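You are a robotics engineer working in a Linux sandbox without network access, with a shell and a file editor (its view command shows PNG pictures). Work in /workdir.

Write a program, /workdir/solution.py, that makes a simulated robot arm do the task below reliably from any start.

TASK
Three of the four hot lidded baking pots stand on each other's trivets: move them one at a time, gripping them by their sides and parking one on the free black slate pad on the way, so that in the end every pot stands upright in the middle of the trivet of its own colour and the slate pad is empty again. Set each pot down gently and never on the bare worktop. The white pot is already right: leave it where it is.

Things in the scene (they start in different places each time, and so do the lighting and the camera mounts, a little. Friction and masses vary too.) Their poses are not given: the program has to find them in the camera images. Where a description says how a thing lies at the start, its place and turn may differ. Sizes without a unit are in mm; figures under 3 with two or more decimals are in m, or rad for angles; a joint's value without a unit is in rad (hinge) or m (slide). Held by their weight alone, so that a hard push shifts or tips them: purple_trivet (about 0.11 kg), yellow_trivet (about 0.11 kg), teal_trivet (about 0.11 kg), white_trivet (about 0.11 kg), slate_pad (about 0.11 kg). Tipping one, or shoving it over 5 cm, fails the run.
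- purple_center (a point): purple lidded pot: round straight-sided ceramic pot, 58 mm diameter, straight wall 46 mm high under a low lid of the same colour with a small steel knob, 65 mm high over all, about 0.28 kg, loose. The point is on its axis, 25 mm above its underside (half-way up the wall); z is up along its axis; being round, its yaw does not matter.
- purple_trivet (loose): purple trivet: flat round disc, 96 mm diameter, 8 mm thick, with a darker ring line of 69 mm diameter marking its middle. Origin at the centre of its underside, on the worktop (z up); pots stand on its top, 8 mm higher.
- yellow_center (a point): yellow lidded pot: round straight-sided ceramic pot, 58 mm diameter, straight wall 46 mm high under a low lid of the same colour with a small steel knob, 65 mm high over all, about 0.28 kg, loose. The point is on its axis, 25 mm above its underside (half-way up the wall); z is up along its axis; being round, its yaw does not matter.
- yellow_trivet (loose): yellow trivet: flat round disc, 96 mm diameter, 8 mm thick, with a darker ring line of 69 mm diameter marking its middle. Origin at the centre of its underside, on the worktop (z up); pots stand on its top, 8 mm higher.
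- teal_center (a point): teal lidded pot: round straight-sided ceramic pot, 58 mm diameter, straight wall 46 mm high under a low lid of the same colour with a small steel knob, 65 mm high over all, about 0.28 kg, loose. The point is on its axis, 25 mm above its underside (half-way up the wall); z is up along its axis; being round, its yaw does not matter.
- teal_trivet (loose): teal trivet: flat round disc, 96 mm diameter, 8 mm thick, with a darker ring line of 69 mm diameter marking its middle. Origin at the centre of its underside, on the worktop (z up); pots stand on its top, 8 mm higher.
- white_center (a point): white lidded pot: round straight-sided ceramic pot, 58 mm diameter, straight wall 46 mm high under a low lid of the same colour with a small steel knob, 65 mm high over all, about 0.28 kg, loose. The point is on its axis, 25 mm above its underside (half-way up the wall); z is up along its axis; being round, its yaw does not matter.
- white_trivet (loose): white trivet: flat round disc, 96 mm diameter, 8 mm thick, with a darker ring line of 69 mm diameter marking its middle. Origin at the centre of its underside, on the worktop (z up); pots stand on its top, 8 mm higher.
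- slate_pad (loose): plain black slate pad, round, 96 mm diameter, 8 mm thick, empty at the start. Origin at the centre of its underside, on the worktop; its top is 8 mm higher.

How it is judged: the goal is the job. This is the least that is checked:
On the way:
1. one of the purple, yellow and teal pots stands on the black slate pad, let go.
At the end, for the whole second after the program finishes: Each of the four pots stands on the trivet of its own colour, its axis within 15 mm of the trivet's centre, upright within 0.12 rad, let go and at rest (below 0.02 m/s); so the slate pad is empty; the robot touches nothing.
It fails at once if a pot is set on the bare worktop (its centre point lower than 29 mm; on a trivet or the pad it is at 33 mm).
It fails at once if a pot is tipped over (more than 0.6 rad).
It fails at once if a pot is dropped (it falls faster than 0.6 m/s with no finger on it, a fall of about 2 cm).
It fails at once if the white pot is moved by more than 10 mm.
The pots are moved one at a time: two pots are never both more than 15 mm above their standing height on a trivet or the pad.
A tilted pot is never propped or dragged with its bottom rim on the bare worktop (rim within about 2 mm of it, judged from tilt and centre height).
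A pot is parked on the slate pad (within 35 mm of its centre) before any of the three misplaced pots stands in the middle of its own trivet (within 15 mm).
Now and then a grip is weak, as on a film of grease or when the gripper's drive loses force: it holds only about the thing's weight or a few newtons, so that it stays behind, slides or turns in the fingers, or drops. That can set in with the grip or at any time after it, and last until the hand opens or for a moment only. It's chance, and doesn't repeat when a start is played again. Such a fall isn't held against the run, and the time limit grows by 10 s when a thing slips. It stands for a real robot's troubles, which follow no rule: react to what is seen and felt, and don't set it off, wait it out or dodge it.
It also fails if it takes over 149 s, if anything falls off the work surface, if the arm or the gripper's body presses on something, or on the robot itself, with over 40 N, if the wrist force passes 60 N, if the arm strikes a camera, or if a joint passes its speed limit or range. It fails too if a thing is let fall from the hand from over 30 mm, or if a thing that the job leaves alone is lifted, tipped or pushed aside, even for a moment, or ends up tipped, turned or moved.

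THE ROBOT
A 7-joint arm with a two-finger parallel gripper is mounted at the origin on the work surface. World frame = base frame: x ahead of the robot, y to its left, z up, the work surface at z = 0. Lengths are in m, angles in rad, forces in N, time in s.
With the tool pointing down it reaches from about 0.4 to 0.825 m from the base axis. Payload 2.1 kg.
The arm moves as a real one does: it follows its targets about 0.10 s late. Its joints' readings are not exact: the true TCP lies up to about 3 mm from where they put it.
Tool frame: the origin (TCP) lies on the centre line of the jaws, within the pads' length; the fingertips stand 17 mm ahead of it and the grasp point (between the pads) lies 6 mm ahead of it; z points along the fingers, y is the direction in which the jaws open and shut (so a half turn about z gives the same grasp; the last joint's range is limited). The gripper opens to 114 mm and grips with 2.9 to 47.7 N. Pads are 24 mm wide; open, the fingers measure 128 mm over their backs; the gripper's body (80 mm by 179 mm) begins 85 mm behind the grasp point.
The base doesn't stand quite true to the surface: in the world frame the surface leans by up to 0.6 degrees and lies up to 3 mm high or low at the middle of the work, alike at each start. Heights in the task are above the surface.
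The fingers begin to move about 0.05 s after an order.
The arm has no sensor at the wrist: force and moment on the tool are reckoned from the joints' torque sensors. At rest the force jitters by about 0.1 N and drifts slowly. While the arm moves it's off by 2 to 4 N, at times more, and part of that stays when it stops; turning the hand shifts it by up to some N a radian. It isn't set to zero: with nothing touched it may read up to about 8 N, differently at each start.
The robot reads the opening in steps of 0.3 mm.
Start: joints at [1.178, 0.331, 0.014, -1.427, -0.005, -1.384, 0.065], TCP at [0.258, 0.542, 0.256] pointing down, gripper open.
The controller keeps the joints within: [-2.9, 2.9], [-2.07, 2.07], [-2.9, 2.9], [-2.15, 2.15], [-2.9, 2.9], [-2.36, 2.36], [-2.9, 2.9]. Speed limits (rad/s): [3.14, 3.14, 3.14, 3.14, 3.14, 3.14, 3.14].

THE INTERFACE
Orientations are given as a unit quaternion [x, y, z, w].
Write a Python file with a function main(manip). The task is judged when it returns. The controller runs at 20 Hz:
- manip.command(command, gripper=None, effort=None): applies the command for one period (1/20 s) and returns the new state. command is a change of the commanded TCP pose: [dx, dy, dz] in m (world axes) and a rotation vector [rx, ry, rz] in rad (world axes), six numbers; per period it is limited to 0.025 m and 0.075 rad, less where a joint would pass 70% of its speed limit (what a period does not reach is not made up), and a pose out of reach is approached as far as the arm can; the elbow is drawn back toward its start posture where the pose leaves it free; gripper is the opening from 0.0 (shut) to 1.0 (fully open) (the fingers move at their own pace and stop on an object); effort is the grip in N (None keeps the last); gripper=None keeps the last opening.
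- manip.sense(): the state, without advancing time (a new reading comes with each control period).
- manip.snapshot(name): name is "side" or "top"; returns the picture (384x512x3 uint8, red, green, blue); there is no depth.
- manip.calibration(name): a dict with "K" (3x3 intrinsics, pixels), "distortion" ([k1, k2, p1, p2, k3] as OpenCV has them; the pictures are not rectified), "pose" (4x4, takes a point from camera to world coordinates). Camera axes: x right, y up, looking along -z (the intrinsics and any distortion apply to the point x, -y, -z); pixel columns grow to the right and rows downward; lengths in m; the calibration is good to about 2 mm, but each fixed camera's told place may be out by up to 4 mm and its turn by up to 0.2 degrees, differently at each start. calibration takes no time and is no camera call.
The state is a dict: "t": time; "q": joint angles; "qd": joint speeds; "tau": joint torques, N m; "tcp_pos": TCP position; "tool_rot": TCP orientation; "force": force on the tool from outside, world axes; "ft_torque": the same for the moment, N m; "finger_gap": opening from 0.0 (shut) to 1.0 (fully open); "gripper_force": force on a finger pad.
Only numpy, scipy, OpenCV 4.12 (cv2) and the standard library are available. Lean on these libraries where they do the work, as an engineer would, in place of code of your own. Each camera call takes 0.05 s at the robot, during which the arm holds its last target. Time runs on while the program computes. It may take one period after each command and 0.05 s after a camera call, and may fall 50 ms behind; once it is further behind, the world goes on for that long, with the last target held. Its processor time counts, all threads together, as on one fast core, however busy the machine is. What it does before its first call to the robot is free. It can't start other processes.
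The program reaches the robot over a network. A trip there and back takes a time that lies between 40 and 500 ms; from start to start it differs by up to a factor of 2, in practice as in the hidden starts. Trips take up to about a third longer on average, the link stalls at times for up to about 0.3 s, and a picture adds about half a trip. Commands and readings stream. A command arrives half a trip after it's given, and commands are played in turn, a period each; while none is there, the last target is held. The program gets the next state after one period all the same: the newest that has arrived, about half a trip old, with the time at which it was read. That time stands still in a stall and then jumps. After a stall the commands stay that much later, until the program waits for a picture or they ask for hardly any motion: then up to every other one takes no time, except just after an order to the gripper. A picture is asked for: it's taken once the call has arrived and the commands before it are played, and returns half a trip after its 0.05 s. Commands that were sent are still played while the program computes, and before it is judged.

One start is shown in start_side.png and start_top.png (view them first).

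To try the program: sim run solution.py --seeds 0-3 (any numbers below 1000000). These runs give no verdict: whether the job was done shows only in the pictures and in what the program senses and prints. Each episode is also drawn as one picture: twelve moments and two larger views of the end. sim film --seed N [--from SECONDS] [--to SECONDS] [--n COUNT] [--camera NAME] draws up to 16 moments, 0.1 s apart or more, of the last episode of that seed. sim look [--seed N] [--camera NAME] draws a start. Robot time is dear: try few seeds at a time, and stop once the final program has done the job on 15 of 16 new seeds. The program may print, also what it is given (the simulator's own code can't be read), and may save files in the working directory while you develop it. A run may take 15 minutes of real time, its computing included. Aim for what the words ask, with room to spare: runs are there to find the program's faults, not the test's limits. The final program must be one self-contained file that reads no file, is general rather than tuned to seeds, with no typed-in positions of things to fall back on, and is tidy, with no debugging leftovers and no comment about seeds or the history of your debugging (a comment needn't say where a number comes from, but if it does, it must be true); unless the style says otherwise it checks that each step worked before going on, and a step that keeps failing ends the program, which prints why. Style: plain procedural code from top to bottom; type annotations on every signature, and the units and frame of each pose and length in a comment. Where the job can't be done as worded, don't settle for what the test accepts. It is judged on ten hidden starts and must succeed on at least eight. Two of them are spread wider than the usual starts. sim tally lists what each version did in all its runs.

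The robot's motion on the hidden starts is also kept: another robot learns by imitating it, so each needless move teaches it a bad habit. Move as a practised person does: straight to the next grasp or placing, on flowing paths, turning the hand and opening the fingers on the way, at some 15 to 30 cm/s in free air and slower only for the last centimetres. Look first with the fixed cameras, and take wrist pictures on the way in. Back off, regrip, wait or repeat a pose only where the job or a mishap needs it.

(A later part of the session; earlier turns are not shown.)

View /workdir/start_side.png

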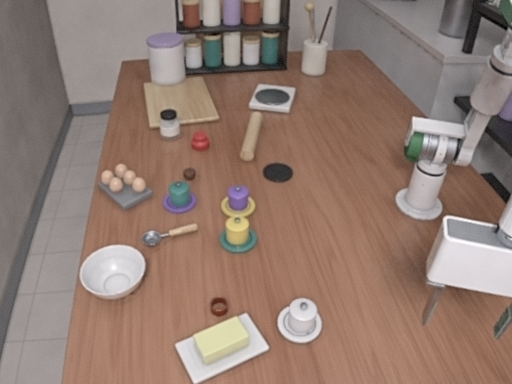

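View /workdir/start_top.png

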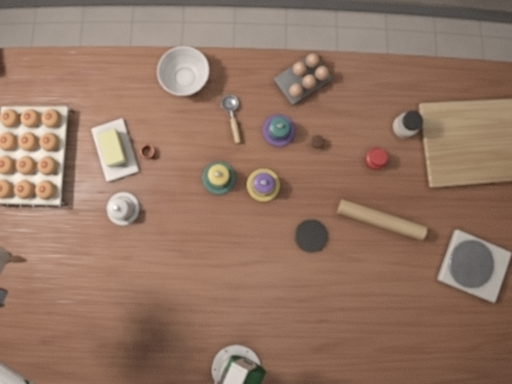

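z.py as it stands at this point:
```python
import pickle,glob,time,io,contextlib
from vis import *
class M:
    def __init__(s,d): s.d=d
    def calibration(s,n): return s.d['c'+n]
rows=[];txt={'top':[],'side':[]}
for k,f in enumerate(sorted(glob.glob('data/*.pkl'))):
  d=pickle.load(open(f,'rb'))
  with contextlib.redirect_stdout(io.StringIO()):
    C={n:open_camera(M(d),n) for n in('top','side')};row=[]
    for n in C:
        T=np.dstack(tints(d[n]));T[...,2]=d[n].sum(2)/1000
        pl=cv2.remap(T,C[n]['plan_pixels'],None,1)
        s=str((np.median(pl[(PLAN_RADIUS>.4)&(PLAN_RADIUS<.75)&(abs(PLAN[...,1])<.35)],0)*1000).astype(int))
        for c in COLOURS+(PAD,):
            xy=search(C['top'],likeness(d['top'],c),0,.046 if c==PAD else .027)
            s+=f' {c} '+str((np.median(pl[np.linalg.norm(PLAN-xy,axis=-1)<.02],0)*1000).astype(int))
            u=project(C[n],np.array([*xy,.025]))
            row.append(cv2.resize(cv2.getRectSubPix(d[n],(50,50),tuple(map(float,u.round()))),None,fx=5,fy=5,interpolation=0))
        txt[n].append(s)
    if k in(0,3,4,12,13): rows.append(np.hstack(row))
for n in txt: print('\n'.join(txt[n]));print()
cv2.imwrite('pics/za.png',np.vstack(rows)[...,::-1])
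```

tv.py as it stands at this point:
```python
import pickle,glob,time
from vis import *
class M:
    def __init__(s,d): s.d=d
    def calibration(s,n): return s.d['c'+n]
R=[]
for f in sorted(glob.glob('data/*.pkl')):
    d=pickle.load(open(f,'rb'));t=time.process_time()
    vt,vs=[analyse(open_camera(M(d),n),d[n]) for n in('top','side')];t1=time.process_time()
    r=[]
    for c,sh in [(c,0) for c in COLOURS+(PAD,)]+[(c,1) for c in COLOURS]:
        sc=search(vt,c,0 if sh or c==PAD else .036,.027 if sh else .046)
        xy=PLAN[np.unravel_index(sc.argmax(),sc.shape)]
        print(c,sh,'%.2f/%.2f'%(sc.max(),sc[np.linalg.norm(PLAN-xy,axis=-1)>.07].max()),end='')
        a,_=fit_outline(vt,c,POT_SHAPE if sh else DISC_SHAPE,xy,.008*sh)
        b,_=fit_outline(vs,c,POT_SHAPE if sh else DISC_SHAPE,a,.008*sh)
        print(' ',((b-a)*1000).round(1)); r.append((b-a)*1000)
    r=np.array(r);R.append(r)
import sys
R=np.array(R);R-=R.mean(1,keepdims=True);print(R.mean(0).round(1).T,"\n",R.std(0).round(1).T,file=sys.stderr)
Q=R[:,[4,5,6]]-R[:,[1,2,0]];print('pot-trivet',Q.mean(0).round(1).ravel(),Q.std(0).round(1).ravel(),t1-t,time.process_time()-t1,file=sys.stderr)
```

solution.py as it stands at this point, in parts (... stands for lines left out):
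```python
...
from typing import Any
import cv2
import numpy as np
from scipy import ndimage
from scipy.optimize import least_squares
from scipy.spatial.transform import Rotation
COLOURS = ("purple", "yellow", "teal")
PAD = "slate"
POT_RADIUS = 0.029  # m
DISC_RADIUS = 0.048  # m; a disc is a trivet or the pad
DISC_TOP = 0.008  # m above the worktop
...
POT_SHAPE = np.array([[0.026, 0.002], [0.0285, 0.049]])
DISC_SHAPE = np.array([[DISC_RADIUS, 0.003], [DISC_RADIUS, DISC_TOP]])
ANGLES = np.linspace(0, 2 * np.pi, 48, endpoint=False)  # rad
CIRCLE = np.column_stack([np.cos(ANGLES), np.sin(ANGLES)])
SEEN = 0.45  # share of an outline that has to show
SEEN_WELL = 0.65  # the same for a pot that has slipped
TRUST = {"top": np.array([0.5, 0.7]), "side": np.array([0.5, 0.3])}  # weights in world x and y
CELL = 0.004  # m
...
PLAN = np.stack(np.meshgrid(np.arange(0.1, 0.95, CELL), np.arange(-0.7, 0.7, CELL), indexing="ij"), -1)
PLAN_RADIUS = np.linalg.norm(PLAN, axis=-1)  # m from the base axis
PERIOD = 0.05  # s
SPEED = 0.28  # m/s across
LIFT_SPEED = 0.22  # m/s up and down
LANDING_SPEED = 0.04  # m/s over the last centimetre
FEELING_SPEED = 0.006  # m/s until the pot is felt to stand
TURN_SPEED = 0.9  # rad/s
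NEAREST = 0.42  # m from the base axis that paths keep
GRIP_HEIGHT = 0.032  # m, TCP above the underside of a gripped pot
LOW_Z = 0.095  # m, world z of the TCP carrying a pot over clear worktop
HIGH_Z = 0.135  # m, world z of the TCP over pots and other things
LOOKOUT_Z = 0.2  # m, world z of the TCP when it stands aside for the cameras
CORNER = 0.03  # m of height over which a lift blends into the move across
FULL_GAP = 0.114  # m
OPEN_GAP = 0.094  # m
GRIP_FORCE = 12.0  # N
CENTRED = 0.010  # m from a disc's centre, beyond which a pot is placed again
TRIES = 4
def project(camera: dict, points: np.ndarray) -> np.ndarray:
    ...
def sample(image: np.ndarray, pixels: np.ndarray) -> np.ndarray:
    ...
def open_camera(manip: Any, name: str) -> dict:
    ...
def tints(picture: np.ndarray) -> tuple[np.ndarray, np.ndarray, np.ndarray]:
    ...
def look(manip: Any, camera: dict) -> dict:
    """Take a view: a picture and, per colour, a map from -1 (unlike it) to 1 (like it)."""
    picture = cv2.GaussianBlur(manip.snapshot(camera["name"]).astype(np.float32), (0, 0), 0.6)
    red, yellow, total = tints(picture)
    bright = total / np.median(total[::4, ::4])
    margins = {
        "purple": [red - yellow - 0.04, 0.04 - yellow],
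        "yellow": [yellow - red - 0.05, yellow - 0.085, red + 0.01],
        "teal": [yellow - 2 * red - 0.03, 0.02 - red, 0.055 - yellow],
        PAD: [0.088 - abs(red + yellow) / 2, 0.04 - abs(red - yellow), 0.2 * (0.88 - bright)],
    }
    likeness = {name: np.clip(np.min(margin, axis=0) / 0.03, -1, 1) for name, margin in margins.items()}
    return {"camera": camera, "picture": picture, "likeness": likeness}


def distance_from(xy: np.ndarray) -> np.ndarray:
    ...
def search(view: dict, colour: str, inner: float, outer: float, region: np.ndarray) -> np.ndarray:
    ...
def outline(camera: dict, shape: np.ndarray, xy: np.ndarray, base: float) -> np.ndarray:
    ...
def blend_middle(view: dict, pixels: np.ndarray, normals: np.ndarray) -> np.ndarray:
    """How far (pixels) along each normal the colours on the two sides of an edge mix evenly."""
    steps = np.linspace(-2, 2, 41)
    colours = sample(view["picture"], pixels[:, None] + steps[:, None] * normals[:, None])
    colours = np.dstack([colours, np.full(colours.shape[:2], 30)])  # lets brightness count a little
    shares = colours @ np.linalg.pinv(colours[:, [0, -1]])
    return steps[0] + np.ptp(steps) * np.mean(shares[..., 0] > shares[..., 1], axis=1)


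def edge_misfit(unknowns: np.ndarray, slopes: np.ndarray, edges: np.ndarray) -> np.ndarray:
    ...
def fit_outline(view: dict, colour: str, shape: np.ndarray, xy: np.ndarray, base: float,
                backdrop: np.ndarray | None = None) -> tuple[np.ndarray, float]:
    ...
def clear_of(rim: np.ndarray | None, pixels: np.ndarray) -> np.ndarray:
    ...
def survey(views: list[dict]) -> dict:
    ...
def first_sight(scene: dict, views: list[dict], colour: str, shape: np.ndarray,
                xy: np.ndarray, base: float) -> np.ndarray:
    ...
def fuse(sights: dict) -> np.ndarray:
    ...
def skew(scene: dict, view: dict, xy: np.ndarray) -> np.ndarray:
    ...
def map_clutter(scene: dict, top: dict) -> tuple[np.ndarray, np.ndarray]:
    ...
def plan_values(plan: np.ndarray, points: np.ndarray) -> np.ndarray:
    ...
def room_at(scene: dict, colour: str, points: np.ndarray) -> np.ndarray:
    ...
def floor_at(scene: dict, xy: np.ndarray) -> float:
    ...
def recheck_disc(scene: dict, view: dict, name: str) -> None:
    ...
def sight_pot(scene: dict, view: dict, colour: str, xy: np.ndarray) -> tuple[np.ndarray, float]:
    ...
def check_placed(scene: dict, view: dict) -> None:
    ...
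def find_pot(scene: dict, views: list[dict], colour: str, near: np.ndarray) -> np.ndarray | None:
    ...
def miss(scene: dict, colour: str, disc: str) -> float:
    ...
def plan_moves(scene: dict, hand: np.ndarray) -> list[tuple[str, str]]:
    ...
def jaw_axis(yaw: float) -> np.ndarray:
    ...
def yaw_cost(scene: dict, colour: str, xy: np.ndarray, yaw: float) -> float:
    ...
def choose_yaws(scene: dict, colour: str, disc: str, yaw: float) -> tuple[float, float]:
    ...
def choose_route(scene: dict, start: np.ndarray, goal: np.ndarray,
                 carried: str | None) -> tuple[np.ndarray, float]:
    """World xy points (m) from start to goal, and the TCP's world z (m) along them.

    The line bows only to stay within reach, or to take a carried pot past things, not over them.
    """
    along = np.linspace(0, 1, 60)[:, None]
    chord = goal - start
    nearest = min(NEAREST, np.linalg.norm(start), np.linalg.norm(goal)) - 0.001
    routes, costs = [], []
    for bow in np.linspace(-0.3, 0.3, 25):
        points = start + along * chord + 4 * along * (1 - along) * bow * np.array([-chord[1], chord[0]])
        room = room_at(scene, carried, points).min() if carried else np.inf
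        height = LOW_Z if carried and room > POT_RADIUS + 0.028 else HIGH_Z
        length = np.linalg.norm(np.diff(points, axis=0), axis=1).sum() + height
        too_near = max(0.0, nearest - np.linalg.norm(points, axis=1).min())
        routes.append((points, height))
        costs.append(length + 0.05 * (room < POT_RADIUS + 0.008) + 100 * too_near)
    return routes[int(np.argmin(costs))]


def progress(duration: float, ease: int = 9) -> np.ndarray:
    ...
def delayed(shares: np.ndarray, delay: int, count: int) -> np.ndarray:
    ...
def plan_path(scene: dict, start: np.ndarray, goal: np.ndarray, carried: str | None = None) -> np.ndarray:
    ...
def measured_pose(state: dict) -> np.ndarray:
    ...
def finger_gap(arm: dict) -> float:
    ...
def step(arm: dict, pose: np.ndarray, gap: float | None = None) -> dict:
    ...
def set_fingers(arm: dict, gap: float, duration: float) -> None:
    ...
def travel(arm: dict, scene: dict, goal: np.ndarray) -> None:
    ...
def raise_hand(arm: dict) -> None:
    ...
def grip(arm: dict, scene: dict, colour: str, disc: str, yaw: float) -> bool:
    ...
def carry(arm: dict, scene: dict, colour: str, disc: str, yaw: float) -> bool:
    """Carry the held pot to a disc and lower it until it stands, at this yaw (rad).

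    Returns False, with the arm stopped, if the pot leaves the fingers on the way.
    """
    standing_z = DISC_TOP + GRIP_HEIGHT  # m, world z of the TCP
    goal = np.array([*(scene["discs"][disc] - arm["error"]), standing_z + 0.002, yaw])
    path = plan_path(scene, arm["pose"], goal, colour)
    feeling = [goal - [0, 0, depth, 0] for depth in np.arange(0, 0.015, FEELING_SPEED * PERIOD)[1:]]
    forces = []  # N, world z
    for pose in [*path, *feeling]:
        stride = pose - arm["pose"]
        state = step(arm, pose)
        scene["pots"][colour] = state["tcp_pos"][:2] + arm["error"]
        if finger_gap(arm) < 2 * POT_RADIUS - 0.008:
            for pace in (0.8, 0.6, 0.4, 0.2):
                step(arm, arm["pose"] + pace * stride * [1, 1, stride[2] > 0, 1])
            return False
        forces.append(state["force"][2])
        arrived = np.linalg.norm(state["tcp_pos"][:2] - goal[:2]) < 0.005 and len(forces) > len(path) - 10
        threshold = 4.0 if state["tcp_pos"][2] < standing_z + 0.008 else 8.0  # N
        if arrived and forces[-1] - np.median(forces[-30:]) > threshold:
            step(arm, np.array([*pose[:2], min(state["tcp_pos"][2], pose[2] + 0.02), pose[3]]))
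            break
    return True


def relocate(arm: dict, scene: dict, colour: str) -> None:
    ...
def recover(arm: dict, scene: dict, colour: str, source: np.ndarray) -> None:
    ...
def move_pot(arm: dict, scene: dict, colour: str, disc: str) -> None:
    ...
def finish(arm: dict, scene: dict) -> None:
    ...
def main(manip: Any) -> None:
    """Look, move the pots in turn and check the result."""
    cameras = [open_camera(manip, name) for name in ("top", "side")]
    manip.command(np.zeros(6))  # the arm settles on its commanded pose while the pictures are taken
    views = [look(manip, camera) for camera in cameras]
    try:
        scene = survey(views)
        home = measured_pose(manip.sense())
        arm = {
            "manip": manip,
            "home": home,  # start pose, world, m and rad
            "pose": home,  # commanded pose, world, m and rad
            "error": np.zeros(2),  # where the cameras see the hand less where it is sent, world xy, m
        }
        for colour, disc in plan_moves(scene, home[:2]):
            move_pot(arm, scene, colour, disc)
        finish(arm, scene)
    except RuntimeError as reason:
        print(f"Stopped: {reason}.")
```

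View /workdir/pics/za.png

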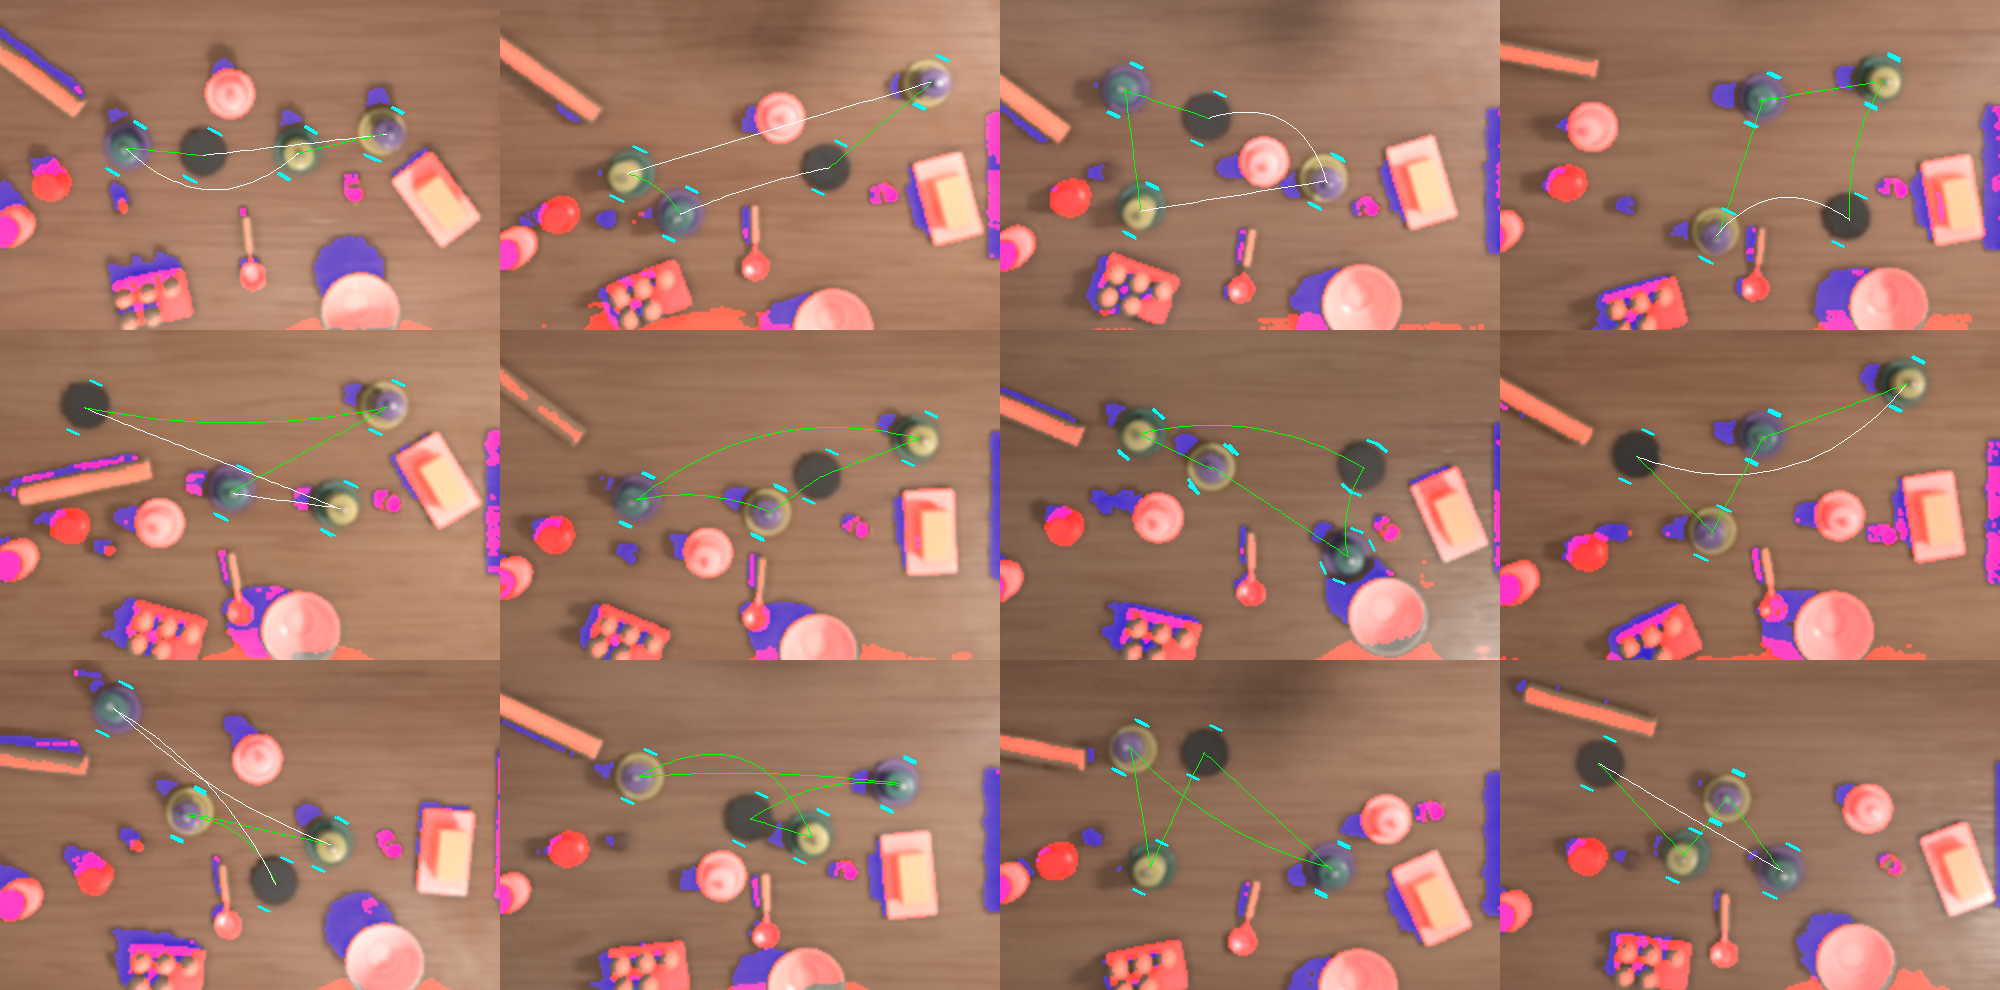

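```bash
cd /workdir; python3 - <<'E'
s=open('solution.py').read()
i=s.index("    for bow in np.linspace");j=s.index("    return routes[")
s=s[:i]+'''    for bow in np.linspace(-0.2, 0.2, 21):
        points = start + along * chord + 4 * along * (1 - along) * bow * np.array([-chord[1], chord[0]])
        room = room_at(scene, carried, points) - POT_RADIUS if carried else np.full(len(points), np.inf)
        height = LOW_Z if carried and room.min() > 0.028 else HIGH_Z
        length = np.linalg.norm(np.diff(points, axis=0), axis=1).sum()
        too_near = max(0.0, nearest - np.linalg.norm(points, axis=1).min())
        routes.append((points, height))
        costs.append(length * (1 + 0.5 * np.mean(room < 0.005)) + height / 2 + 100 * too_near)
'''+s[j:]
open('solution.py','w').write(s)
E
cat solution.py devtail.py > dev.py; sim run dev.py --seeds 0-2
```

```text
seed 0: ran (32.87 s, 0.1 s of it while the program computed)
  peaks (forces smoothed over 0.04 s; joint_speed as a share of its limit): {'wrist_N': 12.02, 'joint_speed': 0.23}
  printed:
      sight side purple [ 3.9 -2.7] 0.96
    grip purple True t3.4 [402.  361.9] yaw1.13 err [ 4.2 -2. ] trk [ 2.4 -3.4  2.7]
    carry slate True t6.4 [573.3 155.7  42.4] yaw1.13
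      sight side purple [-3.5  3. ] 0.52
      sight side yellow [-1.2  2.7] 0.85
    grip yellow True t10.3 [ 580.3 -244.8] yaw1.13 err [ 2.2 -1. ] trk [ 4.1 -3.4  2.3]
    carry yellow True t15.1 [403.1 356.4  41.6] yaw1.13
      sight side purple [-3.6  3. ] 0.52
      sight side yellow [0.7 2. ] 1.15
      sight side teal [1.9 1.5] 0.92
    grip teal True t19.6 [ 663.7 -140.3] yaw1.13 err [ 3.1 -1.5] trk [ 2.9 -3.   2. ]
    carry teal True t22.1 [ 586.9 -244.6   42.7] yaw1.13
      sight side teal [-2.4  5.3] 1.0
      sight side purple [1.1 0.3] 0.6
    grip purple True t26.1 [574.4 155.2] yaw1.13 err [ 3.9 -1.9] trk [ 1.9 -2.6  2.8]
    carry purple True t29.9 [ 665.9 -143.1   43.2] yaw1.13
      sight side purple [-3.4  6.4] 1.0
    Done: every pot is seen within 4 mm of its trivet's centre.
    id 383954 t 31.45
    miss [[-0.0, 3.3], [3.6, -1.5], [0.7, 1.8]] shift [[0.0, 0.0], [0.0, 0.0], [0.0, 0.0], [0.0, 0.0]]
seed 1: ran (31.67 s, 0.15 s of it while the program computed)
  peaks (forces smoothed over 0.04 s; joint_speed as a share of its limit): {'wrist_N': 28.99, 'joint_speed': 0.21}
  printed:
      sight side purple [ 1.8 -1.3] 0.92
    grip purple True t4.1 [506.8 270.7] yaw1.13 err [ 2.  -0.9] trk [ 2.4 -3.2  2.3]
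    carry slate True t7.8 [550.4 -99.2  43. ] yaw1.13
      sight side yellow [-0.7  3.3] 0.92
    grip yellow True t10.9 [542.6  92.9] yaw1.04 err [-0.   0.2] trk [ 4.1 -2.4  3.1]
    carry yellow True t13.5 [509.3 261.9  42.9] yaw1.04
      sight side purple [-1.7 23.1] 0.65
      sight side yellow [-1.6  2.4] 1.14
      sight side teal [2.2 0.5] 1.0
    grip teal True t17.8 [ 536.1 -248.5] yaw1.04 err [ 1.4 -0.6] trk [ 3.1 -2.9  1.8]
    carry teal True t21.4 [547.2  91.4  43.2] yaw1.04
      sight side teal [-4.5  3.4] 1.0
      sight side purple [ 3.6 23.4] 0.71
    grip purple True t24.6 [550.9 -99.5] yaw1.04 err [-6.1  3.8] trk [ 2.1 -2.4  2.8]
    carry purple True t28.7 [ 544.4 -257.9   40.6] yaw1.04
      sight side purple [5.3 0.9] 1.0
    Done: every pot is seen within 10 mm of its trivet's centre.
    id 369048 t 30.2583
    miss [[9.7, -2.4], [1.9, -0.7], [-1.0, 0.2]] shift [[0.0, 0.0], [0.0, 0.0], [0.0, 0.0], [0.0, 0.0]]
seed 2: ran (31.37 s, 0.16 s of it while the program computed)
  peaks (forces smoothed over 0.04 s; joint_speed as a share of its limit): {'wrist_N': 16.14, 'joint_speed': 0.37}
  printed:
      sight side yellow [ 8.4 -3.3] 1.0
    grip yellow True t3.7 [347.8 310.4] yaw1.13 err [ 8.1 -3.8] trk [ 2.3 -3.   3. ]
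    carry slate True t8.1 [ 486.4 -228.2   43.7] yaw1.13
      sight side teal [0.1 0.3] 0.98
    grip teal True t11.6 [446.2  26.9] yaw1.13 err [ 8.1 -3.8] trk [ 3.5 -3.5  2.9]
    carry teal True t14.6 [340.8 312.8  42.7] yaw1.13
      sight side teal [-2.5  0.9] 1.04
      sight side yellow [-2.1  7.9] 0.81
      sight side purple [0.5 1.1] 1.0
    grip purple True t18.9 [634.8 -74.5] yaw1.13 err [ 8.1 -3.8] trk [ 3.9 -3.3  2. ]
    carry purple True t21.7 [446.1  25.7  42.6] yaw1.13
      sight side purple [-3.3  2.9] 1.0
      sight side yellow [-0.6  1.7] 0.88
    grip yellow True t25.3 [ 484.3 -220.2] yaw1.13 err [ 7.  -3.3] trk [ 4.3 -3.5  2.3]
    carry yellow True t28.4 [640.9 -74.8  41.2] yaw1.13
      sight side yellow [-4.5  0.7] 1.0
    Done: every pot is seen within 3 mm of its trivet's centre.
    id 378741 t 29.9583
    miss [[0.1, -0.1], [-1.1, -2.3], [0.7, -2.4]] shift [[0.0, 0.0], [0.0, 0.0], [0.0, 0.0], [0.0, 0.0]]
seed 0 drawn, picture: /workdir/pics/film_18_0.png
seed 1 drawn, picture: /workdir/pics/film_18_1.png
seed 2 drawn, picture: /workdir/pics/film_18_2.png
3 run
```

```bash
cd /workdir; cat > z.py <<'E'
import pickle
from solution import *
rows=[]
for k in(369048,383954,378741):
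    d=pickle.load(open(f'runs/{k}.pkl','rb'));s=d['scene'];cam=s['cameras']['side'];row=[]
    for n,p in d['pics'][3:6]:
        class M: snapshot=lambda n:p
        v=look(M,cam);u=tuple(map(float,project(cam,np.array([*s['discs'][PAD],.03])).round()))
        l=cv2.cvtColor((v['likeness']['purple' if k!=378741 else 'yellow']*127+128).astype(np.uint8),cv2.COLOR_GRAY2BGR)
        row+=[cv2.resize(cv2.getRectSubPix(i,(50,50),u),None,fx=6,fy=6,interpolation=0) for i in(p,l)]
    rows.append(np.hstack(row))
cv2.imwrite('pics/za.png',np.vstack(rows)[...,::-1])
d=pickle.load(open('runs/369048.pkl','rb'))
for c,g,r in d['log'][:16]: print(r['t'],(c[:3]*1e3).round(1),(r['tcp_pos']*1e3).round(1),r['tool_rot'].round(4))
print(sum(c for c,g,r in d['log']),d['log'][-1][2]['tcp_pos'])
for c,g,r in d['log']:
    if np.linalg.norm(r['force'])>12: print(r['t'],(c[:3]*1e3).round(1),g,(r['tcp_pos']*1e3).round(1),r['force'].round(1))
E
python3 z.py
```

View /workdir/pics/za.png

```text
0.0 [0. 0. 0.] [254.5 544.8 252.7] [ 0.8447  0.5352 -0.002  -0.002 ]
0.9 [ 0.2 -0.2 -0.1] [254.3 544.9 252.7] [ 0.8447  0.5353 -0.002  -0.0021]
1.0 [ 0.8 -0.9 -0.4] [254.3 544.9 252.7] [ 0.8447  0.5353 -0.002  -0.0021]
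1.0417 [ 2.  -2.2 -1. ] [254.3 544.9 252.7] [ 0.8447  0.5353 -0.002  -0.0021]
1.1083 [ 3.7 -4.1 -1.7] [254.3 544.9 252.7] [ 0.8447  0.5353 -0.002  -0.0021]
1.15 [ 5.6 -6.1 -2.6] [254.3 544.9 252.7] [ 0.8447  0.5353 -0.002  -0.0021]
1.1667 [ 7.3 -7.9 -3.4] [254.3 544.9 252.7] [ 0.8447  0.5353 -0.002  -0.0021]
1.2167 [ 8.5 -9.3 -4. ] [254.3 544.9 252.7] [ 0.8447  0.5353 -0.002  -0.0021]
1.3083 [  9.2 -10.   -4.3] [255.3 544.6 252.8] [ 0.844   0.5363 -0.0015 -0.0023]
1.3583 [  9.4 -10.2  -4.4] [257.6 543.1 252.8] [ 8.439e-01  5.365e-01 -6.000e-04 -2.400e-03]
1.3917 [  9.4 -10.2  -4.4] [259.7 540.9 252.2] [ 8.439e-01  5.366e-01 -3.000e-04 -2.200e-03]
1.4417 [  9.4 -10.2  -4.4] [264.6 535.6 250.4] [ 8.439e-01  5.365e-01  1.000e-04 -1.700e-03]
1.4667 [  9.4 -10.2  -4.4] [267.7 532.1 249.1] [ 8.440e-01  5.363e-01  1.000e-04 -1.500e-03]
1.55 [  9.4 -10.2  -4.4] [281.1 517.9 243.9] [ 8.448e-01  5.350e-01  3.000e-04 -5.000e-04]
1.6 [  9.4 -10.2  -4.4] [289.4 509.2 240.3] [ 8.452e-01  5.345e-01  5.000e-04 -8.000e-04]
1.6583 [  9.4 -10.2  -4.4] [300.  497.8 235.6] [ 8.454e-01  5.341e-01  5.000e-04 -8.000e-04]
[ 0.28568204 -0.7994772  -0.11774768  0.          0.         -0.08726646] [ 0.54248054 -0.25771126  0.0833737 ]
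7.925 [0. 0. 0.] 0.8245614035087719 [550.4 -99.2  42.9] [-3.  -2.  12.8]
7.9833 [0.  0.  0.2] 0.8245614035087719 [550.4 -99.2  42.9] [-3.1 -2.1 15.7]
8.025 [0.  0.  0.9] 0.8245614035087719 [550.4 -99.2  42.9] [-3.6 -1.9 17.1]
8.0583 [0.  0.  2.2] 0.8245614035087719 [550.5 -99.2  42.9] [-3.5 -1.6 12.6]
21.675 [0.  0.  0.9] 0.8245614035087719 [547.1  91.5  43.1] [ 0.3 -3.3 12.3]
27.5333 [ 0.   0.  -0.3] None [ 544.2 -257.8   43.3] [-1.3 -2.  11.9]
27.5833 [ 0.   0.  -0.3] None [ 544.2 -257.8   43.3] [-1.9 -1.9 12.4]
27.6333 [ 0.   0.  -0.3] None [ 544.2 -257.8   43.1] [-1.4 -2.1 12.6]
27.6917 [ 0.   0.  -0.3] None [ 544.2 -257.8   43.1] [-1.6 -1.8 14.6]
27.75 [ 0.   0.  -0.3] None [ 544.3 -257.9   42.9] [-2.2 -1.6 14.8]
27.7917 [ 0.   0.  -0.3] None [ 544.3 -257.9   42.9] [-2.2 -1.3 16.6]
27.8417 [ 0.   0.  -0.3] None [ 544.3 -257.9   42.9] [-2.6 -1.1 17.4]
27.8917 [ 0.   0.  -0.3] None [ 544.3 -257.9   42.9] [-2.8 -0.9 18.3]
27.9417 [ 0.   0.  -0.3] None [ 544.3 -257.9   42.9] [-3.1 -0.4 19.4]
27.9917 [ 0.   0.  -0.3] None [ 544.3 -257.9   42.8] [-3.4  0.  20.7]
28.0417 [ 0.   0.  -0.3] None [ 544.3 -257.9   42.8] [-3.7  0.1 21.5]
28.0917 [ 0.   0.  -0.3] None [ 544.3 -257.9   42.8] [-3.9  0.2 22.7]
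28.15 [ 0.   0.  -0.3] None [ 544.3 -257.9   42.8] [-4.1  0.6 23.9]
28.175 [ 0.   0.  -0.3] None [ 544.3 -257.9   42.8] [-4.2  0.5 24.3]
28.225 [ 0.   0.  -0.3] None [ 544.3 -257.9   42.8] [-4.4  0.8 25.3]
28.2917 [ 0.   0.  -0.3] None [ 544.3 -257.9   42.7] [-4.7  0.8 26.4]
28.35 [ 0.   0.  -0.3] None [ 544.3 -257.9   42.7] [-5.   1.2 27.8]
28.4083 [ 0.   0.  -0.3] None [ 544.4 -257.9   42.6] [-5.9  0.7 25.4]
28.4333 [ 0.   0.  -0.3] None [ 544.4 -257.9   42.3] [-6.3  0.2 25.2]
28.4833 [ 0.   0.  -0.3] None [ 544.4 -257.9   41.8] [-5.4  0.2 26. ]
28.5417 [ 0.   0.  -0.3] None [ 544.4 -257.9   41.5] [-5.8  0.1 25.4]
28.6083 [ 0.   0.  -0.3] None [ 544.4 -257.9   41.1] [-5.1  0.4 25.3]
28.6417 [ 0.   0.  -0.3] None [ 544.4 -257.9   40.9] [-5.4  0.5 25.2]
28.6917 [ 0.   0.  -0.3] None [ 544.4 -257.9   40.6] [-5.5  0.7 24.8]
28.7583 [0. 0. 0.] 0.8245614035087719 [ 544.4 -257.9   40.2] [-5.3  0.5 24.5]
28.8 [0. 0. 0.] 0.8245614035087719 [ 544.4 -257.9   39.9] [-5.   0.3 25.1]
28.85 [0. 0. 0.] 0.8245614035087719 [ 544.4 -257.9   39.6] [-5.3  0.8 24.6]
28.8917 [0.  0.  0.2] 0.8245614035087719 [ 544.4 -257.9   39.4] [-5.   1.3 24.7]
28.9417 [0.  0.  0.9] 0.8245614035087719 [ 544.4 -257.9   39.1] [-4.7  1.5 24.1]
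29.0 [0.  0.  2.4] 0.8245614035087719 [ 544.4 -257.9   38.7] [-4.4  1.9 24.9]
29.05 [0.  0.  4.3] 0.8245614035087719 [ 544.4 -257.9   38.4] [-4.   2.  24.7]
29.1 [0.  0.  6.5] 0.8245614035087719 [ 544.4 -257.9   38.1] [-3.9  2.5 24.4]
```

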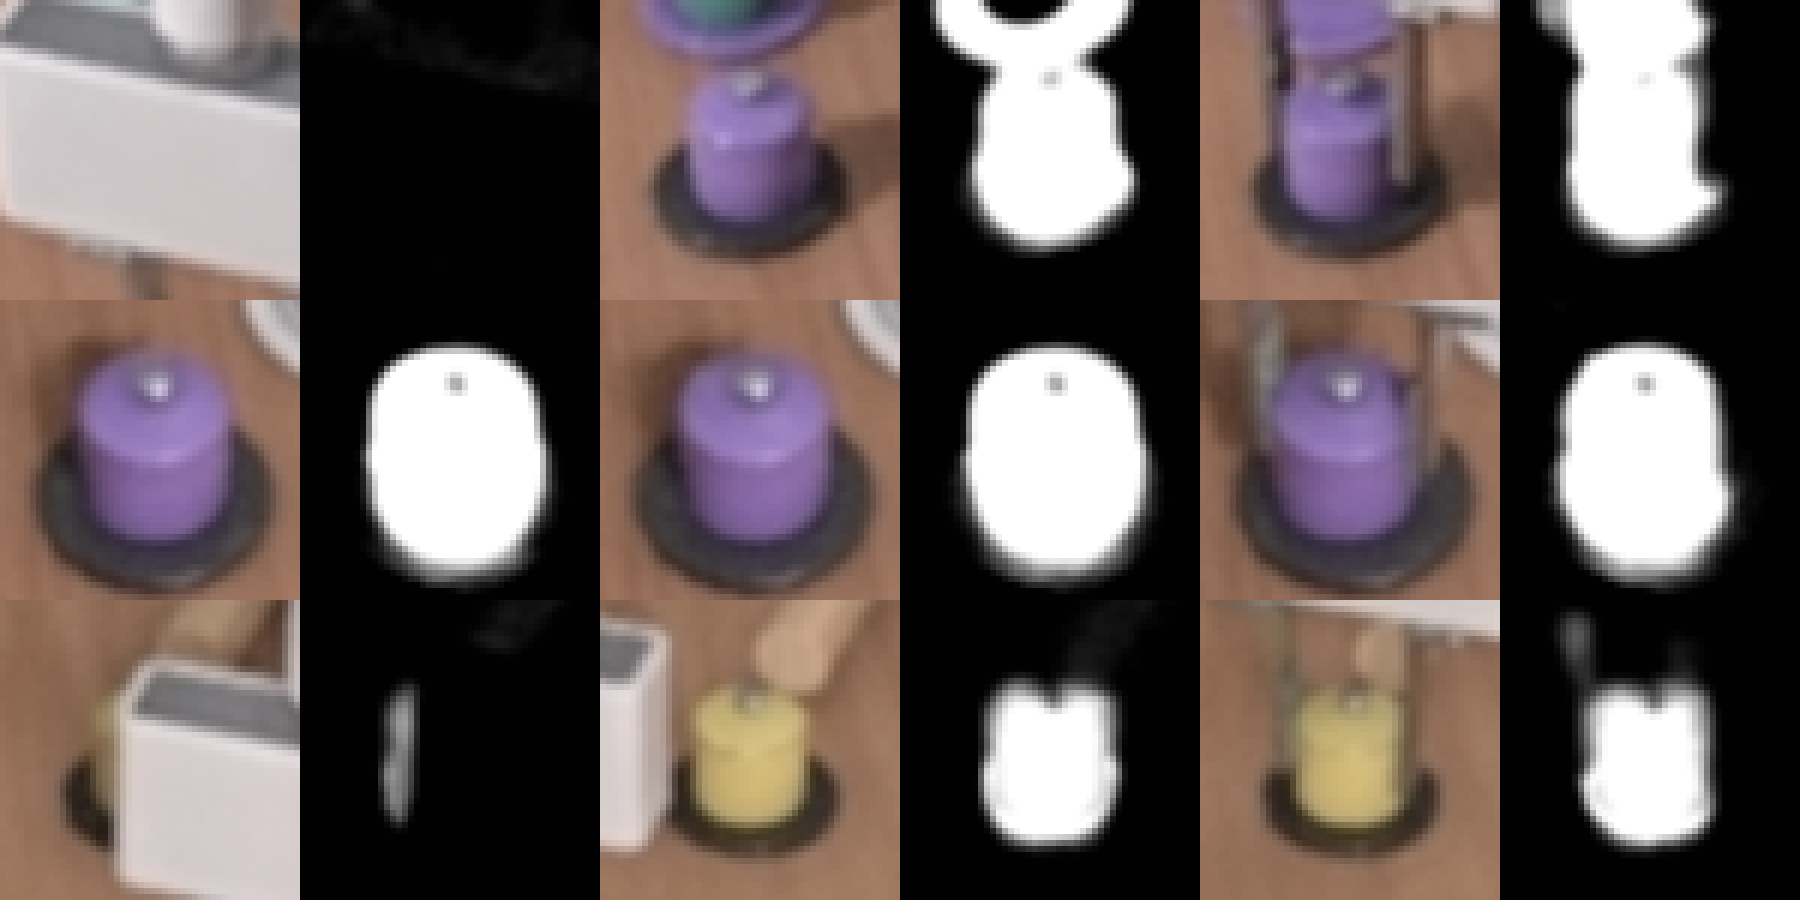

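```bash
cd /workdir; python3 - <<'E'
s=open('solution.py').read()
s=s.replace('''    likeness = {name: np.clip(np.min(margin, axis=0) / 0.03, -1, 1) for name, margin in margins.items()}
''','''    likeness = {name: np.min(margin, axis=0) / 0.03 for name, margin in margins.items()}
    for colour in COLOURS:  # leave out the colour that bleeds into dark surroundings
        strength = likeness[colour] * bright
        bled = (bright < 0.75) & (strength < 0.4 * cv2.dilate(strength, np.ones((7, 7))))
        likeness[colour][bled & (strength > 0)] = -0.5
    likeness = {name: np.clip(values, -1, 1) for name, values in likeness.items()}
''')
s=s.replace('''    colours = np.dstack([colours, np.full(colours.shape[:2], 30)])  # lets brightness count a little
''','''    # A constant fourth channel lets brightness count: fully against a dark ground, else a little.
    weight = np.interp(colours[:, -1].sum(axis=1) / (colours[:, 0].sum(axis=1) + 1), [0.6, 0.8], [255, 30])
    colours = np.dstack([colours, np.outer(weight, np.ones(len(steps)))])
''')
s=s.replace("goal[:2]) < 0.005 and","goal[:2]) < 0.015 and")
s=s.replace("manip.command(np.zeros(6))  # the arm","manip.command([0, 0, -0.0005, 0, 0, 0])  # the arm")
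open('solution.py','w').write(s)
E
cat > tv.py <<'E'
import pickle,glob,time,sys
from solution import *
class M:
    def __init__(s,d): s.d=d
    def calibration(s,n): return s.d['c'+n]
    def snapshot(s,n): return s.d[n]
R=[];S=[]
D=[pickle.load(open(f,'rb')) for f in sorted(glob.glob('data/*.pkl'))]
for f in sorted(glob.glob('runs/*.pkl')):
    d=pickle.load(open(f,'rb'));c=d['scene']['cameras'];D.append(dict(d['pics'][:2],ctop=c['top'],cside=c['side']))
for d in D:
    m=M(d);vt,vs=[look(m,open_camera(m,n)) for n in('top','side')]
    r=[];q=[]
    for c,sh in [(c,0) for c in COLOURS+(PAD,)]+[(c,1) for c in COLOURS]:
        xy=search(vt,c,0 if sh or c==PAD else .036,.027 if sh else .046,(PLAN_RADIUS>.33)&(PLAN_RADIUS<.86))
        a,s1=fit_outline(vt,c,POT_SHAPE if sh else DISC_SHAPE,xy,.008*sh)
        b,s2=fit_outline(vs,c,POT_SHAPE if sh else DISC_SHAPE,a,.008*sh)
        r.append((b-a)*1000);q.append((s1,s2))
    R.append(r);S.append(q)
R=np.array(R);R-=R.mean(1,keepdims=True);print(R.mean(0).round(1).T,'\n',R.std(0).round(1).T,'\n',abs(R).max(0).round(1).T,'\nmin share',np.min(S,0).T.round(2))
for k,c in((369048,'purple'),(383954,'purple'),(378741,'yellow')):
    d=pickle.load(open(f'runs/{k}.pkl','rb'));s=d['scene']
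    for n,p in d['pics'][3:6]:
        xy,sh=sight_pot(s,look(M({'side':p}),s['cameras']['side']),c,s['discs'][PAD]);print(k,((xy-s['discs'][PAD])*1e3).round(1),round(sh,2))
E
python3 tv.py; cat solution.py devtail.py > dev.py; sim run dev.py --seeds 3-6
```

```text
[[ 0.5  0.1 -0.1  0.4  0.   0.1 -1.1]
 [ 0.1 -1.1 -0.6  1.8 -0.8  0.   0.7]] 
 [[0.7 0.7 0.5 0.6 0.8 1.  1.4]
 [1.7 1.6 1.9 1.5 2.3 1.7 2.9]] 
 [[1.8 1.2 1.4 1.2 1.6 2.7 3.6]
 [4.  4.  4.8 4.4 5.7 3.5 6. ]] 
min share [[0.75 0.65 0.56 1.   0.98 0.88 0.73]
 [0.67 0.71 0.69 0.94 0.81 0.96 0.88]]
369048 [0. 0.] 0.0
369048 [-0.5  2. ] 0.77
369048 [1.2 1.2] 0.75
383954 [-0.4  0.3] 1.0
383954 [-0.3  0.3] 1.0
383954 [ 3.8 -0.6] 1.0
378741 [0. 0.] 0.0
378741 [1.5 4.9] 0.94
378741 [0.9 6.4] 0.88
seed 3: ran (47.38 s, 0.23 s of it while the program computed)
  peaks (forces smoothed over 0.04 s; joint_speed as a share of its limit): {'wrist_N': 16.34, 'joint_speed': 0.29}
  printed:
      sight side teal [ 0.4 -3. ] 1.0
    grip teal True t4.0 [488.9 296.8] yaw1.13 err [ 1.5 -0.7] trk [-0.3 -0.7 -0.3]
    carry slate True t7.1 [555.5  -0.9  40.1] yaw1.13
      sight side teal [-2.9 -1.7] 1.0
      sight side purple [-0.   1.4] 1.0
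    grip purple True t10.4 [ 470.1 -222.2] yaw1.13 err [ 0.9 -0.4] trk [ 1.5 -1.2 -0.3]
    carry purple True t13.7 [485.2 292.   43. ] yaw1.13
      sight side purple [1.3 2.1] 1.1
      sight side yellow [0.3 0.5] 0.83
    grip yellow True t17.1 [591.  124.6] yaw1.13 err [ 1.  -0.5] trk [ 0.6 -0.5  0.2]
    carry yellow True t20.7 [ 470.7 -225.3   41.6] yaw1.13
      sight side teal [-0.   0.2] 1.0
    grip teal True t24.0 [553.1  -2.8] yaw1.13 err [ 0.9 -0.4] trk [ 0.8 -0.8  0.2]
    carry teal True t26.5 [591.6 120.6  39.8] yaw1.13
      sight side teal [-0.6 -0.6] 1.0
      sight side yellow [ 30.7 -26.2] 0.96
      sight side yellow [-0.5 -1.1] 0.96
      sight side yellow [-28.   1.] 0.96
      sight top yellow [-1.3 -6.4] 0.62
      sight side yellow [-9.2  8.4] 1.25
      sight side yellow [18.8  8.4] 1.19
      sight side yellow [27.4 -1.2] 0.96
      sight side yellow [13.5 23.2] 0.96
      sight side yellow [-14.5  23. ] 0.96
    RELOCATED yellow [ 475.9 -192.6]
      sight side yellow [-0.3  1.1] 1.0
    grip yellow False t34.3 [ 475.  -192.2] yaw1.13 err [ 0.2 -0.1] trk [ 1.  -0.6  0.2]
    The yellow pot was not gripped; looking for it.
      sight side yellow [-11.7  -2.9] 0.89
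      sight side yellow [0.9 1. ] 0.89
    grip yellow False t37.8 [ 463.3 -195. ] yaw1.13 err [ 0.5 -0.3] trk [ 1.2  0.2 -0. ]
    The yellow pot was not gripped; looking for it.
      sight side yellow [0.2 1.8] 0.95
      sight side yellow [4.5 1.6] 0.94
    grip yellow False t41.1 [ 463.5 -193.2] yaw1.13 err [ 3.6 -1.7] trk [ 0.3 -0.7  0.1]
    The yellow pot was not gripped; looking for it.
      sight side yellow [-1.4  2.4] 0.83
      sight side yellow [ 2.3 -0.3] 0.89
    grip yellow False t44.5 [ 462.1 -190.8] yaw1.13 err [ 5.6 -2.7] trk [ 0.3 -0.7  0. ]
    The yellow pot was not gripped; looking for it.
      sight side yellow [-4.9 -1.2] 0.84
    Stopped: the yellow pot could not be moved in 4 tries.
    id 392011 t 45.95
    miss [[2.3, -0.5], [-8.4, 30.6], [-0.0, -1.2]] shift [[0.0, 0.0], [0.0, 0.0], [0.0, 0.0], [0.0, 0.0]]
seed 4: ran (30.58 s, 0.17 s of it while the program computed)
  peaks (forces smoothed over 0.04 s; joint_speed as a share of its limit): {'wrist_N': 16.48, 'joint_speed': 0.25}
  printed:
      sight side yellow [ 0.3 -0.7] 0.9
    grip yellow True t3.9 [404.  264.4] yaw1.13 err [ 0.5 -0.2] trk [ 0.1 -0.4  0.2]
    carry slate True t7.1 [678.2 196.6  39.2] yaw1.13
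      sight side yellow [-2.3 -0.8] 1.0
      sight side teal [-0.4  0.2] 0.92
    grip teal True t10.9 [438.3  22.5] yaw1.13 err [ 0.1 -0.1] trk [ 1.4 -0.4  0.2]
    carry teal True t13.7 [400.  263.1  39.9] yaw1.13
      sight side teal [-0.5 -1.5] 1.0
      sight side purple [-0.5  1.6] 1.0
    grip purple True t17.9 [710.8 -65.3] yaw1.13 err [-0.9  0.4] trk [ 0.8 -0.9 -0.5]
    carry purple True t20.8 [438.3  23.5  40.4] yaw1.13
      sight side purple [-0.5 -0.2] 1.0
      sight side yellow [0.2 0.1] 0.85
    grip yellow True t24.4 [677.3 195.1] yaw1.13 err [-0.8  0.4] trk [ 0.5 -0.6  0.5]
    carry yellow True t27.8 [710.  -69.6  41. ] yaw1.13
      sight side yellow [-0.4  3.1] 0.96
    Done: every pot is seen within 2 mm of its trivet's centre.
    id 369718 t 29.1583
    miss [[0.0, -1.0], [0.4, 2.4], [0.0, -2.2]] shift [[0.0, 0.0], [0.0, 0.0], [0.0, 0.0], [0.0, 0.0]]
seed 5: ran (29.85 s, 0.19 s of it while the program computed)
  peaks (forces smoothed over 0.04 s; joint_speed as a share of its limit): {'wrist_N': 11.14, 'joint_speed': 0.25}
  printed:
      sight side teal [ 1.5 -0.2] 0.96
    grip teal True t4.6 [689.5 193.5] yaw1.21 err [ 1.4 -0.5] trk [-0.2 -0.8 -0.6]
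    carry slate True t7.1 [513.7 225.9  40.1] yaw1.21
      sight side teal [-0.3  0.2] 0.98
      sight side purple [2.3 0.7] 0.88
    grip purple True t10.6 [511.  -75.8] yaw0.69 err [ 2.  -1.2] trk [ 0.9 -0.9 -0.6]
    carry purple True t14.0 [689.7 194.2  38. ] yaw0.43
      sight side purple [-0.7  0.5] 1.04
      sight side yellow [0.2 2.6] 0.83
    grip yellow True t18.1 [ 447.7 -218.2] yaw0.87 err [ 0.8 -0.2] trk [ 1.8 -1.1  0.2]
    carry yellow True t20.6 [515.  -80.1  39.6] yaw0.87
      sight side yellow [-2.8 -0.2] 0.72
      sight side teal [ 1.7 -0.9] 0.94
    grip teal True t24.1 [513.9 225.7] yaw0.87 err [ 2.2 -1.4] trk [-0.3 -0.6 -0.1]
    carry teal True t27.1 [ 443.1 -219.3   43.5] yaw0.87
      sight side teal [-0.6  7.5] 1.0
    Done: every pot is seen within 7 mm of its trivet's centre.
    id 377914 t 28.4833
    miss [[-0.4, -0.1], [-2.6, -0.9], [-0.8, 7.4]] shift [[0.0, 0.0], [0.0, 0.0], [0.0, 0.0], [0.0, 0.0]]
seed 6: ran (28.57 s, 0.17 s of it while the program computed)
  peaks (forces smoothed over 0.04 s; joint_speed as a share of its limit): {'wrist_N': 11.38, 'joint_speed': 0.4}
  printed:
      sight side teal [ 0.7 -1.1] 0.62
    grip teal True t4.2 [539.4 220.4] yaw0.78 err [ 0.9 -0.9] trk [ 0.7 -1.1 -0.5]
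    carry slate True t7.3 [ 480.8 -142.4   40.7] yaw0.78
      sight side teal [-2.8  3. ] 0.79
      sight side purple [-0.5  1.7] 0.79
    grip purple True t10.7 [612.6 110.9] yaw0.78 err [-0.2  0.2] trk [ 1.1 -1.   0.7]
    carry purple True t13.2 [539.8 216.6  40.7] yaw0.69
      sight side purple [0.1 0.2] 1.0
      sight side yellow [-0.8  2.8] 0.73
    grip yellow True t16.8 [680.5 -15.5] yaw1.04 err [-2.   1.3] trk [ 1.4 -0.8  0.6]
    carry yellow True t19.2 [618.1 105.   40.5] yaw1.04
      sight side yellow [ 1.1 -0. ] 0.92
      sight side teal [-0.3 -0.5] 0.77
    grip teal True t22.8 [ 480.8 -141.5] yaw1.04 err [-2.   1.3] trk [ 0.8 -0.8  0.5]
    carry teal True t25.8 [685.5 -15.   39.3] yaw1.04
      sight side teal [-0.5 -0.3] 0.96
    Done: every pot is seen within 2 mm of its trivet's centre.
    id 405971 t 27.2
    miss [[1.2, -1.1], [2.1, -1.1], [0.3, -1.0]] shift [[0.0, 0.0], [0.0, 0.0], [0.0, 0.0], [0.0, 0.0]]
seed 3 drawn, picture: /workdir/pics/film_22_3.png
seed 4 drawn, picture: /workdir/pics/film_22_4.png
seed 5 drawn, picture: /workdir/pics/film_22_5.png
seed 6 drawn, picture: /workdir/pics/film_22_6.png
4 run
```

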